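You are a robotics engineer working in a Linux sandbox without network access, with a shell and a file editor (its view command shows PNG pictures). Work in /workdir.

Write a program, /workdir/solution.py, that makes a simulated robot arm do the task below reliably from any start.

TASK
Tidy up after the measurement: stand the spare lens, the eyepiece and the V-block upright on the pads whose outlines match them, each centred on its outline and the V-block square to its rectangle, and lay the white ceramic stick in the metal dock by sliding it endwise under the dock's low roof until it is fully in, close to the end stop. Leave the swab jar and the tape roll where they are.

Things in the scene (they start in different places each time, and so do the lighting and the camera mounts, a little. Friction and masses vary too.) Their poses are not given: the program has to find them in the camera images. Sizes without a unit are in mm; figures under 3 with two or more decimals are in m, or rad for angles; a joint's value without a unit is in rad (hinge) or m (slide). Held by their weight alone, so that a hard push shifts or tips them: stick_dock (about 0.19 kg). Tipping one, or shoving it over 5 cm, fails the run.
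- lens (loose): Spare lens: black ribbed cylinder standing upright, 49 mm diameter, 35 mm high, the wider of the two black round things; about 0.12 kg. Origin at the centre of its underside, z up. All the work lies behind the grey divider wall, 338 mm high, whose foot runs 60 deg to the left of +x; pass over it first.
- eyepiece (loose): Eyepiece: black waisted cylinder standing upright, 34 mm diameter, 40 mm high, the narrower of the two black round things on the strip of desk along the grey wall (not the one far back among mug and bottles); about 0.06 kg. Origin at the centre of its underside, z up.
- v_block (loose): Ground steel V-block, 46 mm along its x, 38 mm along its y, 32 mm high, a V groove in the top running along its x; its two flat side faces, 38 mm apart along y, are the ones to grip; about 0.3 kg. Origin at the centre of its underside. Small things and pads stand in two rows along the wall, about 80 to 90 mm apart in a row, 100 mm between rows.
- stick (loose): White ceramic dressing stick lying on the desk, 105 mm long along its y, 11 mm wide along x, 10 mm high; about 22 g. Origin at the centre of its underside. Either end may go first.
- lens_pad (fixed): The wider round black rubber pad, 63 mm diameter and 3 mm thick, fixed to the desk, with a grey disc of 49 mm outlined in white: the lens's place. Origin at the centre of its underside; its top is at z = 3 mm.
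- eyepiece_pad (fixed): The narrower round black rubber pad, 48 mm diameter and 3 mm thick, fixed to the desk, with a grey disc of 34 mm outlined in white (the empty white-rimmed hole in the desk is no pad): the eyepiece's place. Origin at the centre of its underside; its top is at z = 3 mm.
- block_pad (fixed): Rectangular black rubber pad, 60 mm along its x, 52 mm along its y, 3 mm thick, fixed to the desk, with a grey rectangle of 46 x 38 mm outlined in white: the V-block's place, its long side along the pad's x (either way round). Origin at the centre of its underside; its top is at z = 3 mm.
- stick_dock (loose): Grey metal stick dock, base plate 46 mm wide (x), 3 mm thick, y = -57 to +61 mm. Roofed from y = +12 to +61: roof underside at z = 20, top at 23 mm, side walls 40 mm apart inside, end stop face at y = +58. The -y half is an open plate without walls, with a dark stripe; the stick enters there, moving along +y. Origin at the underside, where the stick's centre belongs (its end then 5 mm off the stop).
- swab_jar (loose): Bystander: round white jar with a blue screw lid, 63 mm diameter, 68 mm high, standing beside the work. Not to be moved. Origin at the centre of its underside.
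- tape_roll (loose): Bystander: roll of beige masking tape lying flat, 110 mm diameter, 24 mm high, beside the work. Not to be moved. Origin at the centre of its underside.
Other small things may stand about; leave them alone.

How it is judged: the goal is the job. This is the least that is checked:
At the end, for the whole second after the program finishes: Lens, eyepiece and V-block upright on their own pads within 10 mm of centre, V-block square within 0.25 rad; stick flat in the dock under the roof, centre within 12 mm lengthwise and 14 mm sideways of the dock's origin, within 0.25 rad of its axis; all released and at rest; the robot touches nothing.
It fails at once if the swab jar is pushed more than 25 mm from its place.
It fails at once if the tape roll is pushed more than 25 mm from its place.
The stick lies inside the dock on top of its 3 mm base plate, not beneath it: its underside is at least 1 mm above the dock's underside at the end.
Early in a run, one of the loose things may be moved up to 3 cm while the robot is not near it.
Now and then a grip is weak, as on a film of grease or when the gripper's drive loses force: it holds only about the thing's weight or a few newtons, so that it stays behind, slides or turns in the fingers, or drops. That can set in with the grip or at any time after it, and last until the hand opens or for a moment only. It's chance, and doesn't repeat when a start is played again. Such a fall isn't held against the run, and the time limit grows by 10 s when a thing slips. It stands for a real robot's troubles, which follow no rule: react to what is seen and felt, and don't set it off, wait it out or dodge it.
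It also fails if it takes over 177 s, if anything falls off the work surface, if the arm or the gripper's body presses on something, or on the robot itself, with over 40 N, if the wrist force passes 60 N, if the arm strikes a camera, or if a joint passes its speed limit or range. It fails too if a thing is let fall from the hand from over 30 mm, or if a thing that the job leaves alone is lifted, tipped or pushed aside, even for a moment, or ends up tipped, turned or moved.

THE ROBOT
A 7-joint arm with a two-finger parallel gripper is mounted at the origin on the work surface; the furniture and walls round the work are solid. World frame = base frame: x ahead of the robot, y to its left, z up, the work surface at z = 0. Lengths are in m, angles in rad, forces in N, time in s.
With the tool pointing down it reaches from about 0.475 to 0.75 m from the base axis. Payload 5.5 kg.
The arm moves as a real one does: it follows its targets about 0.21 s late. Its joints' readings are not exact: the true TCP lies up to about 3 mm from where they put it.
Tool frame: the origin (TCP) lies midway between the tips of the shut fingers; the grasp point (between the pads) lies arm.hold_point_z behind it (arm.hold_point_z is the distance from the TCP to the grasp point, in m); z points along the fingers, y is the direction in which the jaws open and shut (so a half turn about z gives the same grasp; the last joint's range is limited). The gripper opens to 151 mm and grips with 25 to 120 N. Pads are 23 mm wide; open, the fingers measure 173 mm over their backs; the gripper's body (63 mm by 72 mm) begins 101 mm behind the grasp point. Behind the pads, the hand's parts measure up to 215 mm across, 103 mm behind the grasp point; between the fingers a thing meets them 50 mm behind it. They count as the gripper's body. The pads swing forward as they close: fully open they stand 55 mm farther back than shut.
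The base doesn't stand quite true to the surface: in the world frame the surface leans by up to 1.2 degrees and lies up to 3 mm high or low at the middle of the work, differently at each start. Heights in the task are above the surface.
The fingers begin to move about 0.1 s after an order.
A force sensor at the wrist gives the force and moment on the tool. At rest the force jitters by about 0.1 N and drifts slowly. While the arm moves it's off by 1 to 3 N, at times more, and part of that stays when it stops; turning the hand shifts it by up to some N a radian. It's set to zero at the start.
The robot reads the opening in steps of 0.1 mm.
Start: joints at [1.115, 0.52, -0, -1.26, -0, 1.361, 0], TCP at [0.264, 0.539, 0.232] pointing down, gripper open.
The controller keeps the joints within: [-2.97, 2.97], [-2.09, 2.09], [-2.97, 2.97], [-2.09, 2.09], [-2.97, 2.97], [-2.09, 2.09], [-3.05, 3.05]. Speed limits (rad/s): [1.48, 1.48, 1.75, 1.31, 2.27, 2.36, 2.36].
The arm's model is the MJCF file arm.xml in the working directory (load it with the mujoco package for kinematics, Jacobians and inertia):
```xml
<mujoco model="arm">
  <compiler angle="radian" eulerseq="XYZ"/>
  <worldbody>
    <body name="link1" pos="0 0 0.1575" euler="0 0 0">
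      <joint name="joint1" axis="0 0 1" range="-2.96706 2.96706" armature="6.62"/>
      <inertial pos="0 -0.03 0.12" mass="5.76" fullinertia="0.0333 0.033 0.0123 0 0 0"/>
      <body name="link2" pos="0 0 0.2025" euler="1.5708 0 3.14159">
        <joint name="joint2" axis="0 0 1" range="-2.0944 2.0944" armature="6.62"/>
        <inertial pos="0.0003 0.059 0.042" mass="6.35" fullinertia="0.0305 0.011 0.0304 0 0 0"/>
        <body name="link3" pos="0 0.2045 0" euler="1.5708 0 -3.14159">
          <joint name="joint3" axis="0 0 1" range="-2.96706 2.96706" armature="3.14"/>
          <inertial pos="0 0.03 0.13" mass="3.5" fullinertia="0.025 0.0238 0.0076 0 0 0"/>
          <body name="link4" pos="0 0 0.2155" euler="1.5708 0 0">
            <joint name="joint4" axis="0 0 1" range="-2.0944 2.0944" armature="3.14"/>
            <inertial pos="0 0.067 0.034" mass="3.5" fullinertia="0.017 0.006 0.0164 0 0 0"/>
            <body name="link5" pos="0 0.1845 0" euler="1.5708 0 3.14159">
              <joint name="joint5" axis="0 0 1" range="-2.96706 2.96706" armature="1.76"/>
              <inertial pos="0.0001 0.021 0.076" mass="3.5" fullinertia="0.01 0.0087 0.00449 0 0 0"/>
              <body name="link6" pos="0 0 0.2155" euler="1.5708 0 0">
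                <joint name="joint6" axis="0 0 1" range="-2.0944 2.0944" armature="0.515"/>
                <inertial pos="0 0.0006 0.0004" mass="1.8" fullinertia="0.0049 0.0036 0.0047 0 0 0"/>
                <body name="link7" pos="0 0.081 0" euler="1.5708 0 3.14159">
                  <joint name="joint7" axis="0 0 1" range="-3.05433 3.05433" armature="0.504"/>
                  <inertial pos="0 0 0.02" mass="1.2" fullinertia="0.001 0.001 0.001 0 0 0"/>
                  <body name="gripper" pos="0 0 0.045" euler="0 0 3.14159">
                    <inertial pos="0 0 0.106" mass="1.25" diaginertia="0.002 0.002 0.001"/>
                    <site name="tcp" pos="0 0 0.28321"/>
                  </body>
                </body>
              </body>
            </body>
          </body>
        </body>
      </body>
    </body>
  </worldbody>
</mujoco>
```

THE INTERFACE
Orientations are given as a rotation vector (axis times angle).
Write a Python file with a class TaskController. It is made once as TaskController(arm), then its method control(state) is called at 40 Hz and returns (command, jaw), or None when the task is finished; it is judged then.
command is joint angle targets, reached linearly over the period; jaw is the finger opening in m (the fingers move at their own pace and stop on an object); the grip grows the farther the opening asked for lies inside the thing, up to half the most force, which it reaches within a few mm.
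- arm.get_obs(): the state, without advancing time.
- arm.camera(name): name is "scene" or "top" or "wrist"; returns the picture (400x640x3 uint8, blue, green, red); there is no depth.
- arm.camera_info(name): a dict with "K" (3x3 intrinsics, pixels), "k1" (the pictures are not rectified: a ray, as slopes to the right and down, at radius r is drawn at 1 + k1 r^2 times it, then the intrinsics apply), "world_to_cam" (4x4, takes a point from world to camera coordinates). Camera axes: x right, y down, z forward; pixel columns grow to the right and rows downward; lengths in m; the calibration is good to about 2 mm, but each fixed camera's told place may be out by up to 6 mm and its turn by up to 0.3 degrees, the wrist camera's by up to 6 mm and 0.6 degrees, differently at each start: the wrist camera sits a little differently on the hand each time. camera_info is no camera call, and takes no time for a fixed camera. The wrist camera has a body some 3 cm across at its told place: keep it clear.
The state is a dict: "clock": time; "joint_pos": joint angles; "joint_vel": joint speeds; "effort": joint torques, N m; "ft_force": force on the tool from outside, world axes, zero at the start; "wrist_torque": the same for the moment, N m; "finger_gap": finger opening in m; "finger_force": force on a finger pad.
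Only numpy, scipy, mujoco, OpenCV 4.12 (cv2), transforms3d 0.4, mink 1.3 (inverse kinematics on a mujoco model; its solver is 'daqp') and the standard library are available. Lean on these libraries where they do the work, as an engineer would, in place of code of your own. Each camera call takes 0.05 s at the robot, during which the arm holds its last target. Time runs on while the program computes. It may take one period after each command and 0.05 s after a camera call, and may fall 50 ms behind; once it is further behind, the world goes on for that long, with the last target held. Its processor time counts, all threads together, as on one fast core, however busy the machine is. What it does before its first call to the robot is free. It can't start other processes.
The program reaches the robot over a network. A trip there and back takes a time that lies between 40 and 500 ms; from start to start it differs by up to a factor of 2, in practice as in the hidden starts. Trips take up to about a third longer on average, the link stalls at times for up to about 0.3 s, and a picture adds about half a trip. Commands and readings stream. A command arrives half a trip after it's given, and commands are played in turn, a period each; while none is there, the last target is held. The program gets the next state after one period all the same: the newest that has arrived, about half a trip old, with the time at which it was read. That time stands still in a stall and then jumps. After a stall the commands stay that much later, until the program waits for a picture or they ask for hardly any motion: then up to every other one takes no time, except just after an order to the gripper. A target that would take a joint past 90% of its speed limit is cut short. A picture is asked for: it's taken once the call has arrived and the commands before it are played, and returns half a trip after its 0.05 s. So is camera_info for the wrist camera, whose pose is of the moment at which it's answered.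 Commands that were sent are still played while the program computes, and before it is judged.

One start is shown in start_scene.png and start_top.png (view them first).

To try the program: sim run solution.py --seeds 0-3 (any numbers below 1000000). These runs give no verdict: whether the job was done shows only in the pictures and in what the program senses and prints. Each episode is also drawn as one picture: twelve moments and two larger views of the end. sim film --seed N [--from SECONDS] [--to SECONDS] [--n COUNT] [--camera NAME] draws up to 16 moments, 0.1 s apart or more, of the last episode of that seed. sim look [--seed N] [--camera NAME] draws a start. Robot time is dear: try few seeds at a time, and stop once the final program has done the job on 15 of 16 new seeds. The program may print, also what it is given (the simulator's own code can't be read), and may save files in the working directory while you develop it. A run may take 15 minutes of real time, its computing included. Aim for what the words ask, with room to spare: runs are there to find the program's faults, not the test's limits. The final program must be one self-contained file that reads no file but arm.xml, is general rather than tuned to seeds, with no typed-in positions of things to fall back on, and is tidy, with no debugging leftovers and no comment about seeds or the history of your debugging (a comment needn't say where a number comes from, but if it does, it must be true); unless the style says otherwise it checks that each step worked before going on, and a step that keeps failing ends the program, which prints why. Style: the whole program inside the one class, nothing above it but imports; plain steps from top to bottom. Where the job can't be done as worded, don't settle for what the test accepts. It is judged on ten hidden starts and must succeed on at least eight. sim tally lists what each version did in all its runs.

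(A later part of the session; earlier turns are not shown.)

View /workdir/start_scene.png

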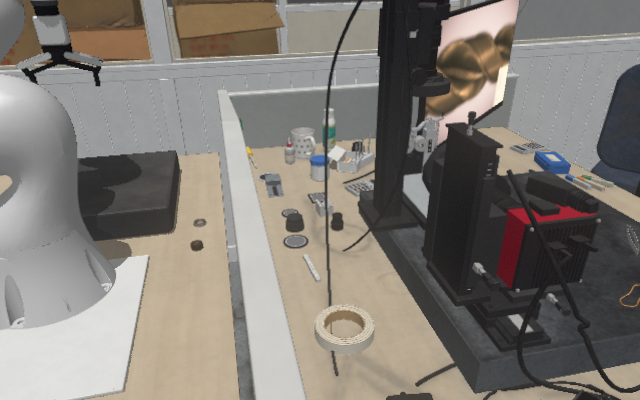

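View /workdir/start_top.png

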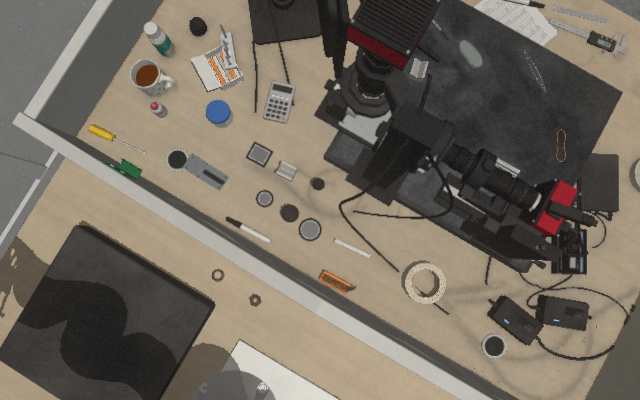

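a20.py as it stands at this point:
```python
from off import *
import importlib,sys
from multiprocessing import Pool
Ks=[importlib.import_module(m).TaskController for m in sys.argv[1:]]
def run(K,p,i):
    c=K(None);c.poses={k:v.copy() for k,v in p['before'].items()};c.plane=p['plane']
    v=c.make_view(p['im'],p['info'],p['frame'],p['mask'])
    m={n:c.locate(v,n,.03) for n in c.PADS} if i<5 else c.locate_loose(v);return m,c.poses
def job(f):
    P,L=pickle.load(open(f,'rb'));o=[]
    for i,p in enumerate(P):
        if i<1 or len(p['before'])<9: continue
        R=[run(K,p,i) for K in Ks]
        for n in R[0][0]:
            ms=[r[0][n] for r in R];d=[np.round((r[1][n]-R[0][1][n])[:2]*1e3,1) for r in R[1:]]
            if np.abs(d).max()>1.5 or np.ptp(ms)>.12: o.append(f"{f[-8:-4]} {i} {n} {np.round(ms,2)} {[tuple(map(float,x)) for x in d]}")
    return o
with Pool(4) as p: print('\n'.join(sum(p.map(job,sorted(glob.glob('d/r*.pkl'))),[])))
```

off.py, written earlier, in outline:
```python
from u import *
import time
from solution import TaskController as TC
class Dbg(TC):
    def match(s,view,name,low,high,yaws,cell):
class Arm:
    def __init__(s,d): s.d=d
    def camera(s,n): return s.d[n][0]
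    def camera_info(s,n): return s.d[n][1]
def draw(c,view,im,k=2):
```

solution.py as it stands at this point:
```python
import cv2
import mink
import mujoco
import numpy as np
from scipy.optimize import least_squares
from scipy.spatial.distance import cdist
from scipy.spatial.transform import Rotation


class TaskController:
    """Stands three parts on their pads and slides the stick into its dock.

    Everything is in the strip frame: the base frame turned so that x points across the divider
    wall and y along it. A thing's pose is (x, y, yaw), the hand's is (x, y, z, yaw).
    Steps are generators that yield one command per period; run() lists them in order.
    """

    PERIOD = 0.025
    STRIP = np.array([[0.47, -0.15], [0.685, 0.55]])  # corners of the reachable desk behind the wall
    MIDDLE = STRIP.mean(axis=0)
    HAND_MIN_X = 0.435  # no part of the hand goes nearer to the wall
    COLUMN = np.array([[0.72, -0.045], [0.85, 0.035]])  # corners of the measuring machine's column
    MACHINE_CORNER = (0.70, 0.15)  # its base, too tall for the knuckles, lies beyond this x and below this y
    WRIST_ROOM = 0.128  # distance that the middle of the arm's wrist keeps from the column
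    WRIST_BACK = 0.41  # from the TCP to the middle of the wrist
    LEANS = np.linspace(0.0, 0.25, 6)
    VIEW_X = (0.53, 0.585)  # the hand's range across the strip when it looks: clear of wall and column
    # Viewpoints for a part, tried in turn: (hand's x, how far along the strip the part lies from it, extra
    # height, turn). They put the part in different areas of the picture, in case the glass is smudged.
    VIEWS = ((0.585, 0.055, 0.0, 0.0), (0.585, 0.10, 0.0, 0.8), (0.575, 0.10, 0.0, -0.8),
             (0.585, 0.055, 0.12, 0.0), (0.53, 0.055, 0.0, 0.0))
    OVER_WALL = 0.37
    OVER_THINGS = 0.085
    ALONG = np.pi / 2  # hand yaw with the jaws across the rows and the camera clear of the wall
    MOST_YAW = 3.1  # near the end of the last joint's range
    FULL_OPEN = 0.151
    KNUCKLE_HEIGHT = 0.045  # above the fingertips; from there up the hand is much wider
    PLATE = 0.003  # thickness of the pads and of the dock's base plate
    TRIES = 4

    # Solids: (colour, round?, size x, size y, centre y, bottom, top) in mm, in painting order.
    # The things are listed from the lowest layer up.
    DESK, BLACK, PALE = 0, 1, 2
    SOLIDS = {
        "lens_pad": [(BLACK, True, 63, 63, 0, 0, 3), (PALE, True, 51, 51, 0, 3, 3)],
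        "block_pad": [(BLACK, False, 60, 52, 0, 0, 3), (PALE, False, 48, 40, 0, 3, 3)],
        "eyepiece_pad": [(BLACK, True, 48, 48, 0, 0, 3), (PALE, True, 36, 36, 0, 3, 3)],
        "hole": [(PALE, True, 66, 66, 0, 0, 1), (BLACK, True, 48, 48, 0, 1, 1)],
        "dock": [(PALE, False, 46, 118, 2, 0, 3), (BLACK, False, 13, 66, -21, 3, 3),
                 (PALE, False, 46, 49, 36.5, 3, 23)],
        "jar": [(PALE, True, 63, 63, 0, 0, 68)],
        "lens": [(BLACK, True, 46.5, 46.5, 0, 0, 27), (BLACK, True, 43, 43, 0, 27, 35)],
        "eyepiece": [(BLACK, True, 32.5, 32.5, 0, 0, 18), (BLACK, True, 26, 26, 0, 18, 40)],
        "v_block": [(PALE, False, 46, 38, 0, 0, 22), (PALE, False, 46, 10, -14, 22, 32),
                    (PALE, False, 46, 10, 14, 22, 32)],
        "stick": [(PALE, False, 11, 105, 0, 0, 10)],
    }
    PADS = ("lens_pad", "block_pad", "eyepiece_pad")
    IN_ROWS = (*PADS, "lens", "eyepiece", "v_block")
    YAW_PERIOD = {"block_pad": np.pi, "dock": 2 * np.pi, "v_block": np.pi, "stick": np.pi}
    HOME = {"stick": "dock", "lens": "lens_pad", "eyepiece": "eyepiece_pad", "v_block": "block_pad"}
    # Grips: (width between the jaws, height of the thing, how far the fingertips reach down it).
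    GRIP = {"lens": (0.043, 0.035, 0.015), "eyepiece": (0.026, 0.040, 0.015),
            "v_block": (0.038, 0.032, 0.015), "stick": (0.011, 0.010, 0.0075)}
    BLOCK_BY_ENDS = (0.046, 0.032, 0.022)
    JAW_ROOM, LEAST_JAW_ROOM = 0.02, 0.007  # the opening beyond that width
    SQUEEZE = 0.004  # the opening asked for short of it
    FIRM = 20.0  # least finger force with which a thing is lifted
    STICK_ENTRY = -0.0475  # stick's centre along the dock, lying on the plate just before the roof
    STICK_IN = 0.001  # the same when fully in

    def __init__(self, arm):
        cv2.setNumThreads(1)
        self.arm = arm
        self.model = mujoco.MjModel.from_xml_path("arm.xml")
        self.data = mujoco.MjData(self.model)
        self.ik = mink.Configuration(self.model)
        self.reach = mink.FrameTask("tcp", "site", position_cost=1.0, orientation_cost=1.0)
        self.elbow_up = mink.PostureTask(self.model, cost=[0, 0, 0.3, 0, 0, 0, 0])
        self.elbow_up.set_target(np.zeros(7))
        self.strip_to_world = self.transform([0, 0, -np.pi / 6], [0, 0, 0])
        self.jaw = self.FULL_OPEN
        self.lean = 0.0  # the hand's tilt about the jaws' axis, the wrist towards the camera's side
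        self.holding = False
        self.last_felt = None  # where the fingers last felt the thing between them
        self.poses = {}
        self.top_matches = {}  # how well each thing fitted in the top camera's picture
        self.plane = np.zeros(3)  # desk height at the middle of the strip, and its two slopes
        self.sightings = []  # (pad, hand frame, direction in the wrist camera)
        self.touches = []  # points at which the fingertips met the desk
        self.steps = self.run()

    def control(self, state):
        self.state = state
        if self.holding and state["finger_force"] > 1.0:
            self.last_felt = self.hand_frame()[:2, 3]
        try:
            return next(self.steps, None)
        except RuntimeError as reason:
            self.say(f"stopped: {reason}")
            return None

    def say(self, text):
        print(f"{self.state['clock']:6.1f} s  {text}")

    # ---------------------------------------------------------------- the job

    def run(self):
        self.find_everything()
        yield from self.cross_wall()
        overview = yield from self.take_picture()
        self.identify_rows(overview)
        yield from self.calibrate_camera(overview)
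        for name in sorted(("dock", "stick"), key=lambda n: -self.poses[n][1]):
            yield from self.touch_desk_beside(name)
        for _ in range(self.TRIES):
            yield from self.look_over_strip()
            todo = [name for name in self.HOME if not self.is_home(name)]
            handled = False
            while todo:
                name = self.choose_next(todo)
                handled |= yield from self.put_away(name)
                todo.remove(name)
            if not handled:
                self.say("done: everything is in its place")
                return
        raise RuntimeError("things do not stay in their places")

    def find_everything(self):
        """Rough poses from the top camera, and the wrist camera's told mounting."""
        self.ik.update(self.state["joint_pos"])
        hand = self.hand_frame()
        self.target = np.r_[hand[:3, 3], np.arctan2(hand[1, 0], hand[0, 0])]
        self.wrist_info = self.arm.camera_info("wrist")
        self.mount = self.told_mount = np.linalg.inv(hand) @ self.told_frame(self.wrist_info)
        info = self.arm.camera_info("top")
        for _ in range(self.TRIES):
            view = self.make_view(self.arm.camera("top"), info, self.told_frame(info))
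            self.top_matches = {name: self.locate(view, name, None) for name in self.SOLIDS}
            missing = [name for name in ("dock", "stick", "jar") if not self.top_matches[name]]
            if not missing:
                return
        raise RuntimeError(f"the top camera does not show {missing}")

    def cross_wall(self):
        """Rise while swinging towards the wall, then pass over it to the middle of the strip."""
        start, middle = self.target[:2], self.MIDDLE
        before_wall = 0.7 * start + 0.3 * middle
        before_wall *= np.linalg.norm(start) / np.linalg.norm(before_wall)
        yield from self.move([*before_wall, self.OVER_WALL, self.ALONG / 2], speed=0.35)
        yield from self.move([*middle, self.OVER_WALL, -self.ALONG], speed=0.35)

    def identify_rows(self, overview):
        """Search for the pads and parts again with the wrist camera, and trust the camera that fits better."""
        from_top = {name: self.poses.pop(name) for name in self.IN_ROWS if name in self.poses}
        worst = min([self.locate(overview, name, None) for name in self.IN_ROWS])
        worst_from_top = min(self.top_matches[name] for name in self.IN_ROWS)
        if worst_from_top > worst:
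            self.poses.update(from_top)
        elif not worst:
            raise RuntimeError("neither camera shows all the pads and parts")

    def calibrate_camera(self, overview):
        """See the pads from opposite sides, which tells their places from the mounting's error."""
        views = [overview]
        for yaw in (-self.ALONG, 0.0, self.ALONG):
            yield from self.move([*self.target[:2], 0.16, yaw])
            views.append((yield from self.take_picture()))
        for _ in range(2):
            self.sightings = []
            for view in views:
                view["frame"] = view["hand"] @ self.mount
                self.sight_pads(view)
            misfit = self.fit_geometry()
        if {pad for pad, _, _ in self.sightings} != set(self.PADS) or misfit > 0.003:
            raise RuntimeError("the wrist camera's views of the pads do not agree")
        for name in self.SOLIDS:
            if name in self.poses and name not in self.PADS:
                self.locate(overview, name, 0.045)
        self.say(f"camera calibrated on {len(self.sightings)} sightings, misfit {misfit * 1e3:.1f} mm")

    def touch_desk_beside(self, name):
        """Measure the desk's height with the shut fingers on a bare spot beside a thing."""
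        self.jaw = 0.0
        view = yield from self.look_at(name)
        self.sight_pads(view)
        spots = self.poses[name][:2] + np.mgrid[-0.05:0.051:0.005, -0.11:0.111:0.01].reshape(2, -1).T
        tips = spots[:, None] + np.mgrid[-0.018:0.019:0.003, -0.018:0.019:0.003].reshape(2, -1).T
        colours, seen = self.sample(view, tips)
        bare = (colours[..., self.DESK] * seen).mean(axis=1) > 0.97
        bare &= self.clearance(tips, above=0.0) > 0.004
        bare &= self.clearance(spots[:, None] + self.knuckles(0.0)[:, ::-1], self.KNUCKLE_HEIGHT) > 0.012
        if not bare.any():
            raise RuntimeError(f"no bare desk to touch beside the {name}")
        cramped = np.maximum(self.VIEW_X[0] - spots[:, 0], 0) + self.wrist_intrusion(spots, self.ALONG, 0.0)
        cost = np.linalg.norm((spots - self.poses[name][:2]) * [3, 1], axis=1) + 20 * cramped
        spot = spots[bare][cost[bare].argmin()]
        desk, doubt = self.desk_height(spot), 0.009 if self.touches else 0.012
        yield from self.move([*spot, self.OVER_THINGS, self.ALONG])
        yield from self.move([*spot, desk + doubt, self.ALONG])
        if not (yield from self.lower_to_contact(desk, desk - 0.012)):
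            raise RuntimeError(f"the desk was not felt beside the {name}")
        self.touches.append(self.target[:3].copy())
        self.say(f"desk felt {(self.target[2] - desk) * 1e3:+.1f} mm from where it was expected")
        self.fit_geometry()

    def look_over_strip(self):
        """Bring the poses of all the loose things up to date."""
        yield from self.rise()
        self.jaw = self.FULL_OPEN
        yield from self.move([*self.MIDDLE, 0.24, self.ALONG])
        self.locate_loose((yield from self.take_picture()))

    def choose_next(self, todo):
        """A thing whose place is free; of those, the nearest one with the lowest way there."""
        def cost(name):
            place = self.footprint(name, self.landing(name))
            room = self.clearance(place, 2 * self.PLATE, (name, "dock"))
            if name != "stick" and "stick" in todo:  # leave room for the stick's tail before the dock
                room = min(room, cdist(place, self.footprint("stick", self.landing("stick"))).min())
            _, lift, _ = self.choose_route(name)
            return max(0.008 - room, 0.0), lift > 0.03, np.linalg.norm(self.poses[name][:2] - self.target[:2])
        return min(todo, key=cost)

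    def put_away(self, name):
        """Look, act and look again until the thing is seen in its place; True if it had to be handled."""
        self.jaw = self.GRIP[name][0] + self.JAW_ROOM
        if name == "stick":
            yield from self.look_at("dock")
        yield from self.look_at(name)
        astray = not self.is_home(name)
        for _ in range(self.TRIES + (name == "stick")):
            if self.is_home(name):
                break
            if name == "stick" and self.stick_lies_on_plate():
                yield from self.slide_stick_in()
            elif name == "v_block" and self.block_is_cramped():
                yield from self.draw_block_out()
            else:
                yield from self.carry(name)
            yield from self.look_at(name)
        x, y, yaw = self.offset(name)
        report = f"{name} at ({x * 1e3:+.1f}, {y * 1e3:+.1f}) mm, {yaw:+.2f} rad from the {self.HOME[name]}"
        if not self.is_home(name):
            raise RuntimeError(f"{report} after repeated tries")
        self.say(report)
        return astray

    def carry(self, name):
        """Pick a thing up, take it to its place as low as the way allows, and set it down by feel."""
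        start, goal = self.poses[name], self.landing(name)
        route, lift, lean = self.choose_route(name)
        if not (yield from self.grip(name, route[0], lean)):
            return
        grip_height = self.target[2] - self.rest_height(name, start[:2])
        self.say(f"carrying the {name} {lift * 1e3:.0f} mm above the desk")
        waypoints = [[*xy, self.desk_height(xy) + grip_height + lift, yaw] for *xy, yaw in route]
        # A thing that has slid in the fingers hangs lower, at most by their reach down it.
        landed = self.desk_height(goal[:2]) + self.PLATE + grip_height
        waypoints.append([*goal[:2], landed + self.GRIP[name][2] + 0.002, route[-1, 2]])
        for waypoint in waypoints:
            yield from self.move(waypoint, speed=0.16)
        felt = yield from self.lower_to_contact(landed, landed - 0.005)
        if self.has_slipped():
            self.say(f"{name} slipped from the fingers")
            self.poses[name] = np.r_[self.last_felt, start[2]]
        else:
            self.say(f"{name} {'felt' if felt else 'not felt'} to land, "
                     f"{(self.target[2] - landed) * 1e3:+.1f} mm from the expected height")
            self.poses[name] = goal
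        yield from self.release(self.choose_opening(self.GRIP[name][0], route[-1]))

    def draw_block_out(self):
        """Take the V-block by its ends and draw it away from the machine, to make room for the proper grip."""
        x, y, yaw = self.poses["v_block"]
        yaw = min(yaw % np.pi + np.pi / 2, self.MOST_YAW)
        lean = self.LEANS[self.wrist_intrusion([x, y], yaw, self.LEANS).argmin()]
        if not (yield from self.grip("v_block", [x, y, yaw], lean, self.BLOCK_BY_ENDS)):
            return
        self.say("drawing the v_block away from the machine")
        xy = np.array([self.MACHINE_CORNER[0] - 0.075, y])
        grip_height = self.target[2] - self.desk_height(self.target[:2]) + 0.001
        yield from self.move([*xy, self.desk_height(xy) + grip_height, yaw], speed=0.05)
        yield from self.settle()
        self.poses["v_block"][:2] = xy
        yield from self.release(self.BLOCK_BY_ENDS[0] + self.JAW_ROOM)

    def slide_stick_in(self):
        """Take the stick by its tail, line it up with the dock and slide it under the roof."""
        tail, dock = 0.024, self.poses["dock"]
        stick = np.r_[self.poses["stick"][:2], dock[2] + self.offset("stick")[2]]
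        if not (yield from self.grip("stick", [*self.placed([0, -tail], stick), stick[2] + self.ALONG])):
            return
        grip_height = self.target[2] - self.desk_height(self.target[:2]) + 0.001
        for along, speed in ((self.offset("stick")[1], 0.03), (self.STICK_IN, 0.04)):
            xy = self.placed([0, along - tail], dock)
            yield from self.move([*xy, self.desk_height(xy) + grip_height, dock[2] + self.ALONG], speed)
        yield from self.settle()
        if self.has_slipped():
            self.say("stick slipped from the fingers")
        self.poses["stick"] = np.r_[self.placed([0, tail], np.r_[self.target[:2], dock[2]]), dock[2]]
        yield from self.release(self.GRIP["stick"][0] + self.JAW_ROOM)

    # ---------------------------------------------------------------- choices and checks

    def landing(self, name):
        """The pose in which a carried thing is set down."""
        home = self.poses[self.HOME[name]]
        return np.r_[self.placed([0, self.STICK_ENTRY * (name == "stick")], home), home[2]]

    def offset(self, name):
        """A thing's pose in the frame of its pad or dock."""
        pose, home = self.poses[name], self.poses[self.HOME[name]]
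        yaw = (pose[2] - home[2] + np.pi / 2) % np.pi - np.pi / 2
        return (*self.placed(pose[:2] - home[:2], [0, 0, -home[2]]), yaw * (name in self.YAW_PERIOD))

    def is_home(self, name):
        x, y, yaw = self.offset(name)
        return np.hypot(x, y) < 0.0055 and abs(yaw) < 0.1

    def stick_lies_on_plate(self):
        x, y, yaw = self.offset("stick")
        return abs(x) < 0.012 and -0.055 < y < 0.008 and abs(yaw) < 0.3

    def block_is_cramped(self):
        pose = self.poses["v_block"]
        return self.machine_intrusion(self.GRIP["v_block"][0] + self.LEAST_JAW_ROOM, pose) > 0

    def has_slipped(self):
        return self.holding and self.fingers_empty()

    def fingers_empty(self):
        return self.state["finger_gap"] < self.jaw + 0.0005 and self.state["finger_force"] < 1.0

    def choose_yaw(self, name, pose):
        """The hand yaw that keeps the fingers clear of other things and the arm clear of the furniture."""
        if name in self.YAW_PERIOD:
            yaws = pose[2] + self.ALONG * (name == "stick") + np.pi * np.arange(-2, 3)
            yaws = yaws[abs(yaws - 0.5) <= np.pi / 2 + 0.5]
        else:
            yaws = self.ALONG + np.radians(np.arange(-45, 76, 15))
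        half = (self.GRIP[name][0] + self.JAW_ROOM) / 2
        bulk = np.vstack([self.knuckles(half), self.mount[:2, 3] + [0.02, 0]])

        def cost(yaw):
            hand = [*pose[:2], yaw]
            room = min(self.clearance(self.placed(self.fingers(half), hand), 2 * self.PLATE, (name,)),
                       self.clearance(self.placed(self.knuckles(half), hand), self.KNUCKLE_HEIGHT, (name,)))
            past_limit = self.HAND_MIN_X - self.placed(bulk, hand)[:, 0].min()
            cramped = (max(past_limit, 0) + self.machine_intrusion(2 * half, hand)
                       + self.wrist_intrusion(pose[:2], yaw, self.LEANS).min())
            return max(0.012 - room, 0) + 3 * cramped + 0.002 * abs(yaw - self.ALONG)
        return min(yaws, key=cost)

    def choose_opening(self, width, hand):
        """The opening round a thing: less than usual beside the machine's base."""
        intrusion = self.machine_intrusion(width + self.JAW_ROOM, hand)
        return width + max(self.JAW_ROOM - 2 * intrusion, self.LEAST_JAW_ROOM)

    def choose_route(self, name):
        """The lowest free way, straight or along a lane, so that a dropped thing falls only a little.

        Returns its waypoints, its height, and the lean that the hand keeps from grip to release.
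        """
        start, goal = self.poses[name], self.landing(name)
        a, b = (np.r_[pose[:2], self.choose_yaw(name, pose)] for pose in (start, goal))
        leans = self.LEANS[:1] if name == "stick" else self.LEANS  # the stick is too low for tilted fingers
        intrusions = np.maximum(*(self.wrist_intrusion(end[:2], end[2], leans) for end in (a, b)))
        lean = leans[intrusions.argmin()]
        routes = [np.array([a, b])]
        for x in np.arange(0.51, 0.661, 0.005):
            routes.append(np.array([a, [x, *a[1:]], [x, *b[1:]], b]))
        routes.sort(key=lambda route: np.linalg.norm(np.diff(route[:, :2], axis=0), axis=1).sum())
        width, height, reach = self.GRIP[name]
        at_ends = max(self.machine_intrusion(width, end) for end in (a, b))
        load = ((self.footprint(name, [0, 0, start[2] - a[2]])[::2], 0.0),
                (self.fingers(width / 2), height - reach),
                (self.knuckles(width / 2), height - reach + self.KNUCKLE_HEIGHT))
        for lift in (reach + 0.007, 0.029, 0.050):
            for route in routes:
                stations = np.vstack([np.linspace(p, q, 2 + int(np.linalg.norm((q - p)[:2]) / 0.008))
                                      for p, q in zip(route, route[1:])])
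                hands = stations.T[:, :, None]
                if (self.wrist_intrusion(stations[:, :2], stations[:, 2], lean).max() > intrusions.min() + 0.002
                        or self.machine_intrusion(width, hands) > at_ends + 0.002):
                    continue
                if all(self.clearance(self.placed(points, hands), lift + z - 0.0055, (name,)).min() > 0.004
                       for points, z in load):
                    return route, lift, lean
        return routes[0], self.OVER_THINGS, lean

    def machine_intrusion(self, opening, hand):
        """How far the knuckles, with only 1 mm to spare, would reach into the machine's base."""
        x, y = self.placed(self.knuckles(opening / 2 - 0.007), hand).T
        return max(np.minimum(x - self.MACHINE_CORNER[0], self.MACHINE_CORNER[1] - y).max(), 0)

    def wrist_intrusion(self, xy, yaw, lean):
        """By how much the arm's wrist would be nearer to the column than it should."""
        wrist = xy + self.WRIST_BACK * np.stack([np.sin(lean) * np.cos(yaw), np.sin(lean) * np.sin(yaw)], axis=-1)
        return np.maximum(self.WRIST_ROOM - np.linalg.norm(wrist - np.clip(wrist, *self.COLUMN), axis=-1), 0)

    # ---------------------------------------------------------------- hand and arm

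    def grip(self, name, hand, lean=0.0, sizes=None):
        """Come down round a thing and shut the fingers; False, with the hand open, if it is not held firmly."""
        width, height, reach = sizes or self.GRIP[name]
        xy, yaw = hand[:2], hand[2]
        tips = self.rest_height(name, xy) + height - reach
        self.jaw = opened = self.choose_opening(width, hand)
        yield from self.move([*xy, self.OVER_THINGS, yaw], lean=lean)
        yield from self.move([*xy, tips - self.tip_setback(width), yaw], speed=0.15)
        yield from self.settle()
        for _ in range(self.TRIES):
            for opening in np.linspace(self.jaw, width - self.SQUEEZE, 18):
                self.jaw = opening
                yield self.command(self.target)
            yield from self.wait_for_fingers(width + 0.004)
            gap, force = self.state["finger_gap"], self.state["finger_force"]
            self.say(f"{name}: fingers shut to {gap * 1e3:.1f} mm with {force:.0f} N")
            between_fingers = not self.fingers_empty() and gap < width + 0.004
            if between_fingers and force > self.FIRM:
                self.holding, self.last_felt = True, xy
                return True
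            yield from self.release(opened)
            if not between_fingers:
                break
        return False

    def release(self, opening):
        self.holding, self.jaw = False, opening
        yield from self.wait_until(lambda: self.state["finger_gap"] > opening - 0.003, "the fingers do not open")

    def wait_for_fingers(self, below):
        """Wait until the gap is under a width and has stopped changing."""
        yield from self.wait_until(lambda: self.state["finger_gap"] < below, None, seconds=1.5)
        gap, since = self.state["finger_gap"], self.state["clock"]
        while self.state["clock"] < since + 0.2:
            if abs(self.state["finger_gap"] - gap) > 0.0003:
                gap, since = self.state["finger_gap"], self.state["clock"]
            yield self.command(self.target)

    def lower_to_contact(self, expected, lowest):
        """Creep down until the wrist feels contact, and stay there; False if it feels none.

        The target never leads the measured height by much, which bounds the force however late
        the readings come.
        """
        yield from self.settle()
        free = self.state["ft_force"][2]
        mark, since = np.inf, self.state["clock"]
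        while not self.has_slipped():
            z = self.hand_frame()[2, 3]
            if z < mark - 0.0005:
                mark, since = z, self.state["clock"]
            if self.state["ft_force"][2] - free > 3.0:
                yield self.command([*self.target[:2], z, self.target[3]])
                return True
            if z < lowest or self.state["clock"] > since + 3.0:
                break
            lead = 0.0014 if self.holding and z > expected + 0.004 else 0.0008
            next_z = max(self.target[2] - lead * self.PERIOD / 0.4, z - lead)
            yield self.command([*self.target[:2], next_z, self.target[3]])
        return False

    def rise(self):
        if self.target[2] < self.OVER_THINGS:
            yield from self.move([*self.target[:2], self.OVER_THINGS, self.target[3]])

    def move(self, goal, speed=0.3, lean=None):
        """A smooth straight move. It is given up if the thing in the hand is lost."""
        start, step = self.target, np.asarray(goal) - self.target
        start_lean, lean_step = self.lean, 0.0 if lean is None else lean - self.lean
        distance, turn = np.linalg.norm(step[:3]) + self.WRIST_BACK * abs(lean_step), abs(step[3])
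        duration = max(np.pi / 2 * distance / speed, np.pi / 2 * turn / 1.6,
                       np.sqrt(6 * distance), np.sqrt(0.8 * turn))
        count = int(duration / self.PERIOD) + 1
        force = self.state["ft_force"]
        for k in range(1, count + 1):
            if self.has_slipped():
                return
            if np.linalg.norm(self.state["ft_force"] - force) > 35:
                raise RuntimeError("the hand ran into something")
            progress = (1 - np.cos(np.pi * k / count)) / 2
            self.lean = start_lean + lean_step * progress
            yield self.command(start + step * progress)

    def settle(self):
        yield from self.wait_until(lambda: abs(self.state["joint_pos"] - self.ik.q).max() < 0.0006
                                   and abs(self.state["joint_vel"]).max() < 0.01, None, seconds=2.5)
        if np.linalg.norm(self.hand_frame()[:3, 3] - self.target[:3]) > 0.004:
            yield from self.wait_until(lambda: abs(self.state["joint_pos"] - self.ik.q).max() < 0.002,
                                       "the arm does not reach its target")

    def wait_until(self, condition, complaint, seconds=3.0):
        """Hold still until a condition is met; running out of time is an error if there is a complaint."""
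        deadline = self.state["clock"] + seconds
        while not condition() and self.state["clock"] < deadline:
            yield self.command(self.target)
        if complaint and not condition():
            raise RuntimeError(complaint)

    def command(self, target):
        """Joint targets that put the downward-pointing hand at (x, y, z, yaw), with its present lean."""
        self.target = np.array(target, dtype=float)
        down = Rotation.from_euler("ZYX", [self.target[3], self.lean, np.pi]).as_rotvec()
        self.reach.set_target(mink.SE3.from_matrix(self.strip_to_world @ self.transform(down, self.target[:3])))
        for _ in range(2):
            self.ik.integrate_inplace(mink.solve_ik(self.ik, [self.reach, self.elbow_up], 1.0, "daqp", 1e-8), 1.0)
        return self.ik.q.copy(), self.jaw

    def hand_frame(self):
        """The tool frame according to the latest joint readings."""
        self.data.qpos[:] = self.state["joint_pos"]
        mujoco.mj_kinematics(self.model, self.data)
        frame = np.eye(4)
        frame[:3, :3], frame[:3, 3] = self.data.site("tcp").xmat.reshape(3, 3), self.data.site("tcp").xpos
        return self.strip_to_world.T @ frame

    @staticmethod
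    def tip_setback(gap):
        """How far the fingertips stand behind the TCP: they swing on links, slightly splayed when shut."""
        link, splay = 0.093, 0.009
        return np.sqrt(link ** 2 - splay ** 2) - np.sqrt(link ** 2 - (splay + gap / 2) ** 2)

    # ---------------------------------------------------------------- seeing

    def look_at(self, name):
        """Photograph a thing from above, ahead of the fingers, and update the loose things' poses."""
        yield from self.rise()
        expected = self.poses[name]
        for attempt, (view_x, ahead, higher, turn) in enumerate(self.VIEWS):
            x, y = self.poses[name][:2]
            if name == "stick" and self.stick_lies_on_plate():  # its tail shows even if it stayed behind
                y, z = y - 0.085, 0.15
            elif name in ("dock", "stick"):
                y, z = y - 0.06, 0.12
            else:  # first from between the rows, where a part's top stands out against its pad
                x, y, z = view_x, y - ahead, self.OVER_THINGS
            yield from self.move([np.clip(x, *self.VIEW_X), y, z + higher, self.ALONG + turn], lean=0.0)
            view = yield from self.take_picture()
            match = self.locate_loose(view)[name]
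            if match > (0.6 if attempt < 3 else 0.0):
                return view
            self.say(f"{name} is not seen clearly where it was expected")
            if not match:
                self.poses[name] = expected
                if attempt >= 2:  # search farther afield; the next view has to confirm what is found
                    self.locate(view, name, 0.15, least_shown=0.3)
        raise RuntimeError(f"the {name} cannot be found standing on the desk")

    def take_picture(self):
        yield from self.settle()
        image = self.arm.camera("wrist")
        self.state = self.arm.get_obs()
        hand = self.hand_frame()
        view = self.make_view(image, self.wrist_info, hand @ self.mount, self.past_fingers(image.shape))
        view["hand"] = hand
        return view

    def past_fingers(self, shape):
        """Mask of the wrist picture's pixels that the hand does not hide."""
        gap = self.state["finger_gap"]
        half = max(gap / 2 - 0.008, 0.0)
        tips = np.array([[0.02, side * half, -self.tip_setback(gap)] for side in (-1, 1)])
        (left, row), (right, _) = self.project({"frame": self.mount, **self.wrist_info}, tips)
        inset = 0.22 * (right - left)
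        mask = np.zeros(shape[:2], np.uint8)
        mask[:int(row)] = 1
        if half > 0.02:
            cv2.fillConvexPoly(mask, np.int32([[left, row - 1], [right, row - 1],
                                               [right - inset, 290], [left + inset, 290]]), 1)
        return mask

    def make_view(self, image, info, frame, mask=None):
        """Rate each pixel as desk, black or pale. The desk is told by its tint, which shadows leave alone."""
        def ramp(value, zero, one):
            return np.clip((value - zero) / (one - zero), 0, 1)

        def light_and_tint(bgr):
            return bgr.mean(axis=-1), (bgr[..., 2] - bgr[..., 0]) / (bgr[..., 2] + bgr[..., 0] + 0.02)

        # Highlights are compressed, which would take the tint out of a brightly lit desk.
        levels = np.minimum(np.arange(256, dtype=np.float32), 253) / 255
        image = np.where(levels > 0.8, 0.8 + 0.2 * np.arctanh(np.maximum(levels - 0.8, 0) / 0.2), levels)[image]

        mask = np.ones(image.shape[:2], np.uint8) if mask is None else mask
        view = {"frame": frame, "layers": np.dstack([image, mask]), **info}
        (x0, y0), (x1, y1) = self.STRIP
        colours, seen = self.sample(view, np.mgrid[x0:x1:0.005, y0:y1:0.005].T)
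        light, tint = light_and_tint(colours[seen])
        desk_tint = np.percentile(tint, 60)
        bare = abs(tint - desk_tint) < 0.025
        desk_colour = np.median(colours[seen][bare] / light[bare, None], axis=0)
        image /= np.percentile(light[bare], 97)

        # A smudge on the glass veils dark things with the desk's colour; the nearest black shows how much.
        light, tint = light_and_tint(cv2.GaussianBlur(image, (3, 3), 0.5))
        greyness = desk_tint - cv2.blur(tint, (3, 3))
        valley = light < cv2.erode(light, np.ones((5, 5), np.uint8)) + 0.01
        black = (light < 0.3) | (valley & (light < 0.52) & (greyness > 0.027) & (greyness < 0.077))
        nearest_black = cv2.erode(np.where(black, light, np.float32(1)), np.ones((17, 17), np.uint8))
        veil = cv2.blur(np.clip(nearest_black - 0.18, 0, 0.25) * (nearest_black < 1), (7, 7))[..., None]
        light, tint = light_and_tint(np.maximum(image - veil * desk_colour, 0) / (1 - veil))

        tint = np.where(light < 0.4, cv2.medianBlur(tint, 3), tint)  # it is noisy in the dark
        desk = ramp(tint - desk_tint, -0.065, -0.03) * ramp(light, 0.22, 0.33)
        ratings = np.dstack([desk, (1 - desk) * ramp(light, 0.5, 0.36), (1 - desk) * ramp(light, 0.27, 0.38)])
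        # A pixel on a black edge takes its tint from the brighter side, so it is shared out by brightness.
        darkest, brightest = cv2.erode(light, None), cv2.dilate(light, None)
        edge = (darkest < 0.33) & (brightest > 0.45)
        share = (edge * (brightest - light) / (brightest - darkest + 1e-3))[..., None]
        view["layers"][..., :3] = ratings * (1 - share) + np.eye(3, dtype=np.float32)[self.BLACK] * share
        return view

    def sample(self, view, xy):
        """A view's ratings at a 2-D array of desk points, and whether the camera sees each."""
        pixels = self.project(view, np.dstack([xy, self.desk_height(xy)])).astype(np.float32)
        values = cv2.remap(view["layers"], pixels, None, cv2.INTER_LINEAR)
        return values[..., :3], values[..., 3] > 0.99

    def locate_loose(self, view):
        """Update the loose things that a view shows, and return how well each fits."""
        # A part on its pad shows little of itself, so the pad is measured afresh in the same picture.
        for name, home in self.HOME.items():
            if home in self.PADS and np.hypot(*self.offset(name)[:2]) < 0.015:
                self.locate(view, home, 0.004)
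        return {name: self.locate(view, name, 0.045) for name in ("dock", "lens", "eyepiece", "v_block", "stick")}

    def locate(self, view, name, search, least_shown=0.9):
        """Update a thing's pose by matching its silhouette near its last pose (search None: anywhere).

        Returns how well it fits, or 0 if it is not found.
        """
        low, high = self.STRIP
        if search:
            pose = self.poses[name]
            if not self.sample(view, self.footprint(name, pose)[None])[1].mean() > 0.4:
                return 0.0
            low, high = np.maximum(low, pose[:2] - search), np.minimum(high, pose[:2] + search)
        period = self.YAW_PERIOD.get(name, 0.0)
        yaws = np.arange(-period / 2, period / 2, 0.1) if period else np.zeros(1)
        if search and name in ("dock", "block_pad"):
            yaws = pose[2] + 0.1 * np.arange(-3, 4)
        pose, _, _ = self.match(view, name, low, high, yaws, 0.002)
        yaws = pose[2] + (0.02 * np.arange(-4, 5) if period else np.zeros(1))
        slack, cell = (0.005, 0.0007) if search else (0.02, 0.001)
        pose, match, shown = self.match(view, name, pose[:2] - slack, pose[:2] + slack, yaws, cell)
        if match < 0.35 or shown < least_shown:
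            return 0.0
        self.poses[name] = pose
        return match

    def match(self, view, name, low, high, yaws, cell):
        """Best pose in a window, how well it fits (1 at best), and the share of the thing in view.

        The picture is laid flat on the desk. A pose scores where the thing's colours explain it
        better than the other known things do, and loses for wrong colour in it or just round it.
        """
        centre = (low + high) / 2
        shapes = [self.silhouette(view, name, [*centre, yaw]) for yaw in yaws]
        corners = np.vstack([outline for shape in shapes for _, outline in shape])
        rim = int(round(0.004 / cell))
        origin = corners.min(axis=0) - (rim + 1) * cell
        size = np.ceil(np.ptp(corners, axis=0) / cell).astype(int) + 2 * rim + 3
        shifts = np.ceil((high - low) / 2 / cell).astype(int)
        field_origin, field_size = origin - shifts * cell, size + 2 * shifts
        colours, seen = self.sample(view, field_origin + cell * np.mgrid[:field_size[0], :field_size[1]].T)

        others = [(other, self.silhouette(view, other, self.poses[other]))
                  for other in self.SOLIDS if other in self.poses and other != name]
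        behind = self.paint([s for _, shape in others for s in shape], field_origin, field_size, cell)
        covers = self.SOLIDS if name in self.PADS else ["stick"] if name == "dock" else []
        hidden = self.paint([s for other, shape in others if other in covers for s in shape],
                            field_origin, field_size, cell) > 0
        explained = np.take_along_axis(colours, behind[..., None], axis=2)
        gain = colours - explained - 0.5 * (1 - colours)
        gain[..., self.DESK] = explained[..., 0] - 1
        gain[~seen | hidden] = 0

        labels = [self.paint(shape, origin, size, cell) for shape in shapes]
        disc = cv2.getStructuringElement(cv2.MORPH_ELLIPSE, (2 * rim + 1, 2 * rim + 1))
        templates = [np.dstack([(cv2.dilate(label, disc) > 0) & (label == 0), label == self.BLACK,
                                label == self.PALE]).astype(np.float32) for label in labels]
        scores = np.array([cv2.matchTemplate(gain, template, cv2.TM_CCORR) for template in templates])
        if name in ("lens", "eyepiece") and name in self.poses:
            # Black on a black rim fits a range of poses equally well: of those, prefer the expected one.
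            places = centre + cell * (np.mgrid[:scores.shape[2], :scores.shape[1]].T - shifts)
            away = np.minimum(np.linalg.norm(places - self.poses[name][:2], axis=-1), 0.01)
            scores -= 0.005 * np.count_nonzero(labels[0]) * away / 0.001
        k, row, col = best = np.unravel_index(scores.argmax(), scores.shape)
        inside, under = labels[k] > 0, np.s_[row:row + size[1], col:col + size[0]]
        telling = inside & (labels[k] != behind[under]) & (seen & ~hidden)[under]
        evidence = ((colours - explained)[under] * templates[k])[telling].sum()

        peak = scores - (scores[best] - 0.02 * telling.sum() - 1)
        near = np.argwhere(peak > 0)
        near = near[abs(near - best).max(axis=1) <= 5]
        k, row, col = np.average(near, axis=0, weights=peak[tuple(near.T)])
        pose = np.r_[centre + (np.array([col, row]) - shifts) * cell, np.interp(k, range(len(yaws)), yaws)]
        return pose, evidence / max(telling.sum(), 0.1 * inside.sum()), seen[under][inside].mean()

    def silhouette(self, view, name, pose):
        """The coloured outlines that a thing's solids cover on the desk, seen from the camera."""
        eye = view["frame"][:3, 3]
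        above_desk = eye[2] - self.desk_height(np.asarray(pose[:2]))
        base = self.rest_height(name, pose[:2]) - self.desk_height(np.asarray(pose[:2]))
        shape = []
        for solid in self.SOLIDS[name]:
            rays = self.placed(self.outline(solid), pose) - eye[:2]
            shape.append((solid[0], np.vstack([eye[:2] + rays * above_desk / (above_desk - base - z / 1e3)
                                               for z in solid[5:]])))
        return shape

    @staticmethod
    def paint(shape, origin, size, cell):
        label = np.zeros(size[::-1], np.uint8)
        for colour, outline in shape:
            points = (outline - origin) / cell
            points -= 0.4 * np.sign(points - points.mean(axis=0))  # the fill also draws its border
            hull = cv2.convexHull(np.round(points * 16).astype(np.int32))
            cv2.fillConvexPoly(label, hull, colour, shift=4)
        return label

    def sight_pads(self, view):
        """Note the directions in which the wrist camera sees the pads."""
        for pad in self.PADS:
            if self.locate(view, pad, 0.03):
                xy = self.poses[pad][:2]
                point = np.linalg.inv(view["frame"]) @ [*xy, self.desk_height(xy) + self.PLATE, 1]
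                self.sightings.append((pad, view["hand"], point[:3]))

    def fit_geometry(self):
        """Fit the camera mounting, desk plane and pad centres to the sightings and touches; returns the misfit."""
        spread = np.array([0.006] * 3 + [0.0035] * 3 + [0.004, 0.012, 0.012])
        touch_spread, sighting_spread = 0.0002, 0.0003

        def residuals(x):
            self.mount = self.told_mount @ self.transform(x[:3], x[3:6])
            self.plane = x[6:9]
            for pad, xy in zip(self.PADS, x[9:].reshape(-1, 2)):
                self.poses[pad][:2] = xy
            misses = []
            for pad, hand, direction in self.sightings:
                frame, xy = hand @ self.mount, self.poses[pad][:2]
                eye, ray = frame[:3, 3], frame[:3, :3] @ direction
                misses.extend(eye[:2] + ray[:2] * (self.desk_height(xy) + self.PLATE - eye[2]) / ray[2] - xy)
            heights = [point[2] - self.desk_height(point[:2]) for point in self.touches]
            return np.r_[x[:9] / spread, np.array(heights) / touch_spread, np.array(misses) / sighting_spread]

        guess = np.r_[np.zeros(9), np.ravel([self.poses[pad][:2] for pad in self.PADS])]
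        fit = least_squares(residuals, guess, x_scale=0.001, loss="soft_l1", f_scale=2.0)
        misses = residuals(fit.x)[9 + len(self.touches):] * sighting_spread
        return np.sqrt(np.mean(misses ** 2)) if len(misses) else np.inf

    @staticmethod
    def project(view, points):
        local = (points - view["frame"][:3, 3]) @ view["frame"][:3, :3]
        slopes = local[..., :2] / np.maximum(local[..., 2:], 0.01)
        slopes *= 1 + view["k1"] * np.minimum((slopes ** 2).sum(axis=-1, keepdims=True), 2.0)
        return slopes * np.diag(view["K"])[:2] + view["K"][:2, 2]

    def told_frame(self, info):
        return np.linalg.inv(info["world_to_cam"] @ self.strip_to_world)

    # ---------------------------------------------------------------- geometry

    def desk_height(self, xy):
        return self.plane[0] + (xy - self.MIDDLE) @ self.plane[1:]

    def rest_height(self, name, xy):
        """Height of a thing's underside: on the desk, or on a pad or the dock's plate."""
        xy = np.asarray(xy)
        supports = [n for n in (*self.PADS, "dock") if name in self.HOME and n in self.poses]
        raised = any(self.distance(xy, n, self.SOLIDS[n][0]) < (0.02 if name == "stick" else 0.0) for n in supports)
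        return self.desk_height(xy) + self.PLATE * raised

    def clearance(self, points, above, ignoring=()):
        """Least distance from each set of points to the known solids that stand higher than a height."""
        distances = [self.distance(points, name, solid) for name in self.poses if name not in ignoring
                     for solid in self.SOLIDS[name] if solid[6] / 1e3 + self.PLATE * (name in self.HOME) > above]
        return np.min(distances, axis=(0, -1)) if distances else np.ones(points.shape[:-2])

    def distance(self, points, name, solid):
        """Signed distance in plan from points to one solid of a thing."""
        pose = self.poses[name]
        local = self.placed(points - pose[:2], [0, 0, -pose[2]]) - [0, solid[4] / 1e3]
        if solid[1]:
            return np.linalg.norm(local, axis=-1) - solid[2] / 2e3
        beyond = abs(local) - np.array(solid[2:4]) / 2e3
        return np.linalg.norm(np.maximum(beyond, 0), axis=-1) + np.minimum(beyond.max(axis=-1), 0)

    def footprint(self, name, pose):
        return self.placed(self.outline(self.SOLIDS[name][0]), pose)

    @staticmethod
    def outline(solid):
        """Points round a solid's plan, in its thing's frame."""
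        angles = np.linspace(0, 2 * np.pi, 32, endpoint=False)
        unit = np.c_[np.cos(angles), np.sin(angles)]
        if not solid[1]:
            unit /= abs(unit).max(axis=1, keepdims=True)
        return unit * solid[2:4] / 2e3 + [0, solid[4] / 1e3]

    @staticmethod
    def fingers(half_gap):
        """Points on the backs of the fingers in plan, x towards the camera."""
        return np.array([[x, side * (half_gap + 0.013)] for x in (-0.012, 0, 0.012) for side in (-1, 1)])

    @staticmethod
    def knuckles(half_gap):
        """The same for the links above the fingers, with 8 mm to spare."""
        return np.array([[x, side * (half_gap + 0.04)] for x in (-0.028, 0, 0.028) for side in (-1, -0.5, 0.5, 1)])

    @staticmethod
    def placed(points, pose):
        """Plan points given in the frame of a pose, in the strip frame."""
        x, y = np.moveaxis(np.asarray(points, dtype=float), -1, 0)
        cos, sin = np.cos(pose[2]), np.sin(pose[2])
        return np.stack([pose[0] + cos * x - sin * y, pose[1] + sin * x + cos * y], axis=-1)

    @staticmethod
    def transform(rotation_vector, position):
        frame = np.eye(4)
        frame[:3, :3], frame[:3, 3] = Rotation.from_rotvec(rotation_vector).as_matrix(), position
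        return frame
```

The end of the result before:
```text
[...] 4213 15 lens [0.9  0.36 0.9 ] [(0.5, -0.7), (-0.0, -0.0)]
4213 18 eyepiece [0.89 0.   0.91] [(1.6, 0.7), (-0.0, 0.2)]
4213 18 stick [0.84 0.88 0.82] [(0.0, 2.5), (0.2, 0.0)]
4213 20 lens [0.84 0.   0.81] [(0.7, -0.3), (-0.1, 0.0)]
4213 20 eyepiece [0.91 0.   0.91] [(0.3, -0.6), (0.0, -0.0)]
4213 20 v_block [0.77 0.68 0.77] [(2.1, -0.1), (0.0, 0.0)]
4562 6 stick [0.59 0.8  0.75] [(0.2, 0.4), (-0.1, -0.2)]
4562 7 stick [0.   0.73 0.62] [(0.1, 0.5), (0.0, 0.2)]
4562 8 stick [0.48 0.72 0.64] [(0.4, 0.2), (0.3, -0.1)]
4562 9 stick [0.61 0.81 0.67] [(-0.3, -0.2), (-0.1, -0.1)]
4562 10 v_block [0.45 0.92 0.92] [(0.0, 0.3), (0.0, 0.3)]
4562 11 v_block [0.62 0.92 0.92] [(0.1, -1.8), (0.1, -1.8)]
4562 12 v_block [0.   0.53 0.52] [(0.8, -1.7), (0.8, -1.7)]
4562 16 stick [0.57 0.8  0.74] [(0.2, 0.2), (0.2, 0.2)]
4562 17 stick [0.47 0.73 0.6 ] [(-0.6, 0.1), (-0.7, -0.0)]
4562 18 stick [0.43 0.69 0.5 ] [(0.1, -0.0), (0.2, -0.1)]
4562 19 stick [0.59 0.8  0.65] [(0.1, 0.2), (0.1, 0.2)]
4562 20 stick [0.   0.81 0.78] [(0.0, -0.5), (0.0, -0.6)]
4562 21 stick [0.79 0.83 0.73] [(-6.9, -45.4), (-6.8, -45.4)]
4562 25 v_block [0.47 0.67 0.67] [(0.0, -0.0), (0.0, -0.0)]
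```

```bash
cd /workdir && python - <<'E'
s=open('v19.py').read()
def R(a,b):
    global s
    assert s.count(a)==1,a
    s=s.replace(a,b)
a=s.index("    def make_view(");b=s.index("    def locate_loose(")
s=s[:a]+'''    def make_view(self, image, info, frame, mask=None):
        """A picture with its camera, and its pixels' ratings with and without a correction for smudges."""
        # Highlights are compressed, which would take the tint out of a brightly lit desk.
        levels = np.minimum(np.arange(256, dtype=np.float32), 253) / 255
        image = np.where(levels > 0.8, 0.8 + 0.2 * np.arctanh(np.maximum(levels - 0.8, 0) / 0.2), levels)[image]

        mask = np.ones(image.shape[:2], np.uint8) if mask is None else mask
        view = {"frame": frame, "image": np.dstack([image, mask]), **info}
        (x0, y0), (x1, y1) = self.STRIP
        colours, seen = self.sample(view, np.mgrid[x0:x1:0.005, y0:y1:0.005].T, "image")
        light, tint = self.light_and_tint(colours[seen])
        desk_tint = np.percentile(tint, 60)
        bare = abs(tint - desk_tint) < 0.025
        desk_colour = np.median(colours[seen][bare] / light[bare, None], axis=0)
        image /= np.percentile(light[bare], 97)
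        view["plain"] = np.dstack([self.rate(image, desk_tint), mask])
        view["unveiled"] = np.dstack([self.rate(self.unveil(image, desk_tint, desk_colour), desk_tint), mask])
        return view

    def unveil(self, image, desk_tint, desk_colour):
        """A smudge on the glass veils dark things with the desk's colour; the nearest black shows how much."""
        light, tint = self.light_and_tint(cv2.GaussianBlur(image, (3, 3), 0.5))
        greyness = desk_tint - cv2.blur(tint, (3, 3))
        half_grey = (light < 0.52) & (greyness > 0.027) & (greyness < 0.077)
        # Veiled black is a half-grey patch or dark line; the edge of a grey thing in shadow is neither.
        patch = cv2.morphologyEx(np.uint8(half_grey), cv2.MORPH_OPEN, np.ones((5, 5), np.uint8)) > 0
        line = half_grey & (cv2.morphologyEx(light, cv2.MORPH_BLACKHAT, np.ones((13, 13), np.uint8)) > 0.08)
        black = (light < 0.22) | ((light < 0.3) & (greyness > 0.015)) | patch | line
        nearest_black = cv2.erode(np.where(black, light, np.float32(1)), np.ones((17, 17), np.uint8))
        veil = cv2.blur(np.clip(nearest_black - 0.18, 0, 0.25) * (nearest_black < 1), (7, 7))[..., None]
        return np.maximum(image - veil * desk_colour, 0) / (1 - veil)

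    def rate(self, image, desk_tint):
        """Rate each pixel as desk, black or pale. The desk is told by its tint, which shadows leave alone."""
        def ramp(value, zero, one):
            return np.clip((value - zero) / (one - zero), 0, 1)

        light, tint = self.light_and_tint(image)
        tint = np.where(light < 0.4, cv2.medianBlur(tint, 3), tint)  # it is noisy in the dark
        desk = ramp(tint - desk_tint, -0.065, -0.03) * ramp(light, 0.22, 0.33)
        ratings = np.dstack([desk, (1 - desk) * ramp(light, 0.5, 0.36), (1 - desk) * ramp(light, 0.27, 0.38)])
        # A pixel on a black edge takes its tint from the brighter side, so it is shared out by brightness.
        darkest, brightest = cv2.erode(light, None), cv2.dilate(light, None)
        edge = (darkest < 0.33) & (brightest > 0.45)
        share = (edge * (brightest - light) / (brightest - darkest + 1e-3))[..., None]
        return ratings * (1 - share) + np.eye(3, dtype=np.float32)[self.BLACK] * share

    @staticmethod
    def light_and_tint(image):
        blue, green, red = np.moveaxis(image, -1, 0)
        return (blue + green + red) / 3, (red - blue) / (red + blue + 0.02)

    def sample(self, view, xy, layer):
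        """One layer of a view at a 2-D array of desk points, and whether the camera sees each."""
        pixels = self.project(view, np.dstack([xy, self.desk_height(xy)])).astype(np.float32)
        values = cv2.remap(view[layer], pixels, None, cv2.INTER_LINEAR)
        return values[..., :3], values[..., 3] > 0.99

    def bare_share(self, view, xy):
        """For each row of points, the share that a view shows as bare desk."""
        colours, seen = self.sample(view, xy, "plain")
        return (colours[..., self.DESK] * seen).mean(axis=1)

    def tail_sticks_out(self, view):
        """The roof hides the stick's head, so it is only known to be in if the desk before the dock is bare."""
        stick = np.r_[self.poses["stick"][:2], self.poses["dock"][2]]
        behind = np.mgrid[-0.003:0.0031:0.002, -0.075:-0.064:0.002].T
        return self.bare_share(view, self.placed(behind, stick)).mean() < 0.5

'''+s[b:]
R('''        colours, seen = self.sample(view, tips)
        bare = (colours[..., self.DESK] * seen).mean(axis=1) > 0.97
''','''        bare = self.bare_share(view, tips) > 0.97
''')
R("self.footprint(name, pose)[None])[1]","self.footprint(name, pose)[None], \"plain\")[1]")
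R('''        colours, seen = self.sample(view, field_origin + cell * np.mgrid[:field_size[0], :field_size[1]].T)
''','''        field = field_origin + cell * np.mgrid[:field_size[0], :field_size[1]].T
        colours, seen = self.sample(view, field, "plain" if name == "stick" else "unveiled")
''')
R('''            match = self.locate_loose(view)[name]
''','''            match = self.locate_loose(view)[name]
            if name == "stick" and self.is_home(name) and self.tail_sticks_out(view):
                match = 0.0
''')
open('solution.py','w').write(s)
E
python a20.py vb solution; cat > a21.py <<'E'
from off import *
for f in sorted(glob.glob('d/r*.pkl')):
    P,L=pickle.load(open(f,'rb'));o=[]
    for i,p in enumerate(P):
        if i<5: continue
        c=TC(None);c.poses={k:v.copy() for k,v in p['before'].items()};c.plane=p['plane']
        if len(c.poses)<9: continue
        t=time.time();v=c.make_view(p['im'],p['info'],p['frame'],p['mask']);t=time.time()-t;m=c.locate_loose(v)
        if m['stick'] and c.stick_lies_on_plate():
            off=c.offset('stick');c.poses['stick']=np.r_[c.placed([off[0],0],c.poses['dock']),0]
            stick=np.r_[c.poses["stick"][:2], c.poses["dock"][2]]
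            o.append('%d: y%.1f m%.2f bare%.2f'%(i,off[1]*1e3,m['stick'],c.bare_share(v,c.placed(np.mgrid[-0.003:0.0031:0.002, -0.075:-0.064:0.002].T,stick)).mean()))
    print(f[-8:-4],' | '.join(o))
print(t,v['plain'].dtype,v['unveiled'].dtype)
E
python a21.py
```

```text
1672 17 stick [0.76 0.75] [(0.4, -2.6)]
4213 18 stick [0.82 0.88] [(-0.5, 2.8)]
4562 9 stick [0.67 0.81] [(-0.2, -0.2)]
4562 17 stick [0.6  0.73] [(0.0, 0.1)]
4562 18 stick [0.5  0.69] [(-0.0, 0.1)]
4562 19 stick [0.65 0.8 ] [(0.0, 0.0)]
1305 10: y-47.1 m0.92 bare0.00 | 11: y-0.4 m0.98 bare1.00
1394 
1393 14: y-47.5 m0.91 bare0.00 | 15: y1.3 m0.97 bare1.00
1395 16: y-46.8 m0.88 bare0.00 | 17: y0.8 m0.92 bare1.00
1673 
1672 16: y-47.0 m0.88 bare0.00 | 17: y-0.3 m0.75 bare1.00
1676 16: y-46.8 m0.81 bare0.00 | 17: y2.7 m0.89 bare1.00
1674 17: y-46.4 m0.90 bare0.00 | 18: y0.0 m0.96 bare1.00
2005 16: y-47.3 m0.79 bare0.00 | 17: y0.9 m0.83 bare1.00
2002 17: y-47.3 m0.75 bare0.00 | 18: y2.9 m0.74 bare1.00
2006 17: y-47.1 m0.82 bare0.00 | 18: y-1.1 m0.79 bare1.00
2054 14: y-46.8 m0.74 bare0.00 | 15: y-0.2 m0.89 bare1.00
2046 16: y-46.8 m0.92 bare0.00 | 17: y-0.2 m0.97 bare1.00
2125 
2254 
2253 
2255 
2442 18: y-47.3 m0.77 bare0.00 | 19: y2.5 m0.76 bare1.00
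2441 13: y-47.7 m0.79 bare0.00 | 14: y3.5 m0.75 bare1.00
2976 
3354 
3436 
4000 
4213 18: y-44.5 m0.88 bare0.01 | 19: y2.1 m0.92 bare1.00
4562 20: y-48.0 m0.81 bare0.00 | 21: y-47.3 m0.83 bare0.00
0.027942895889282227 float32 float32
```

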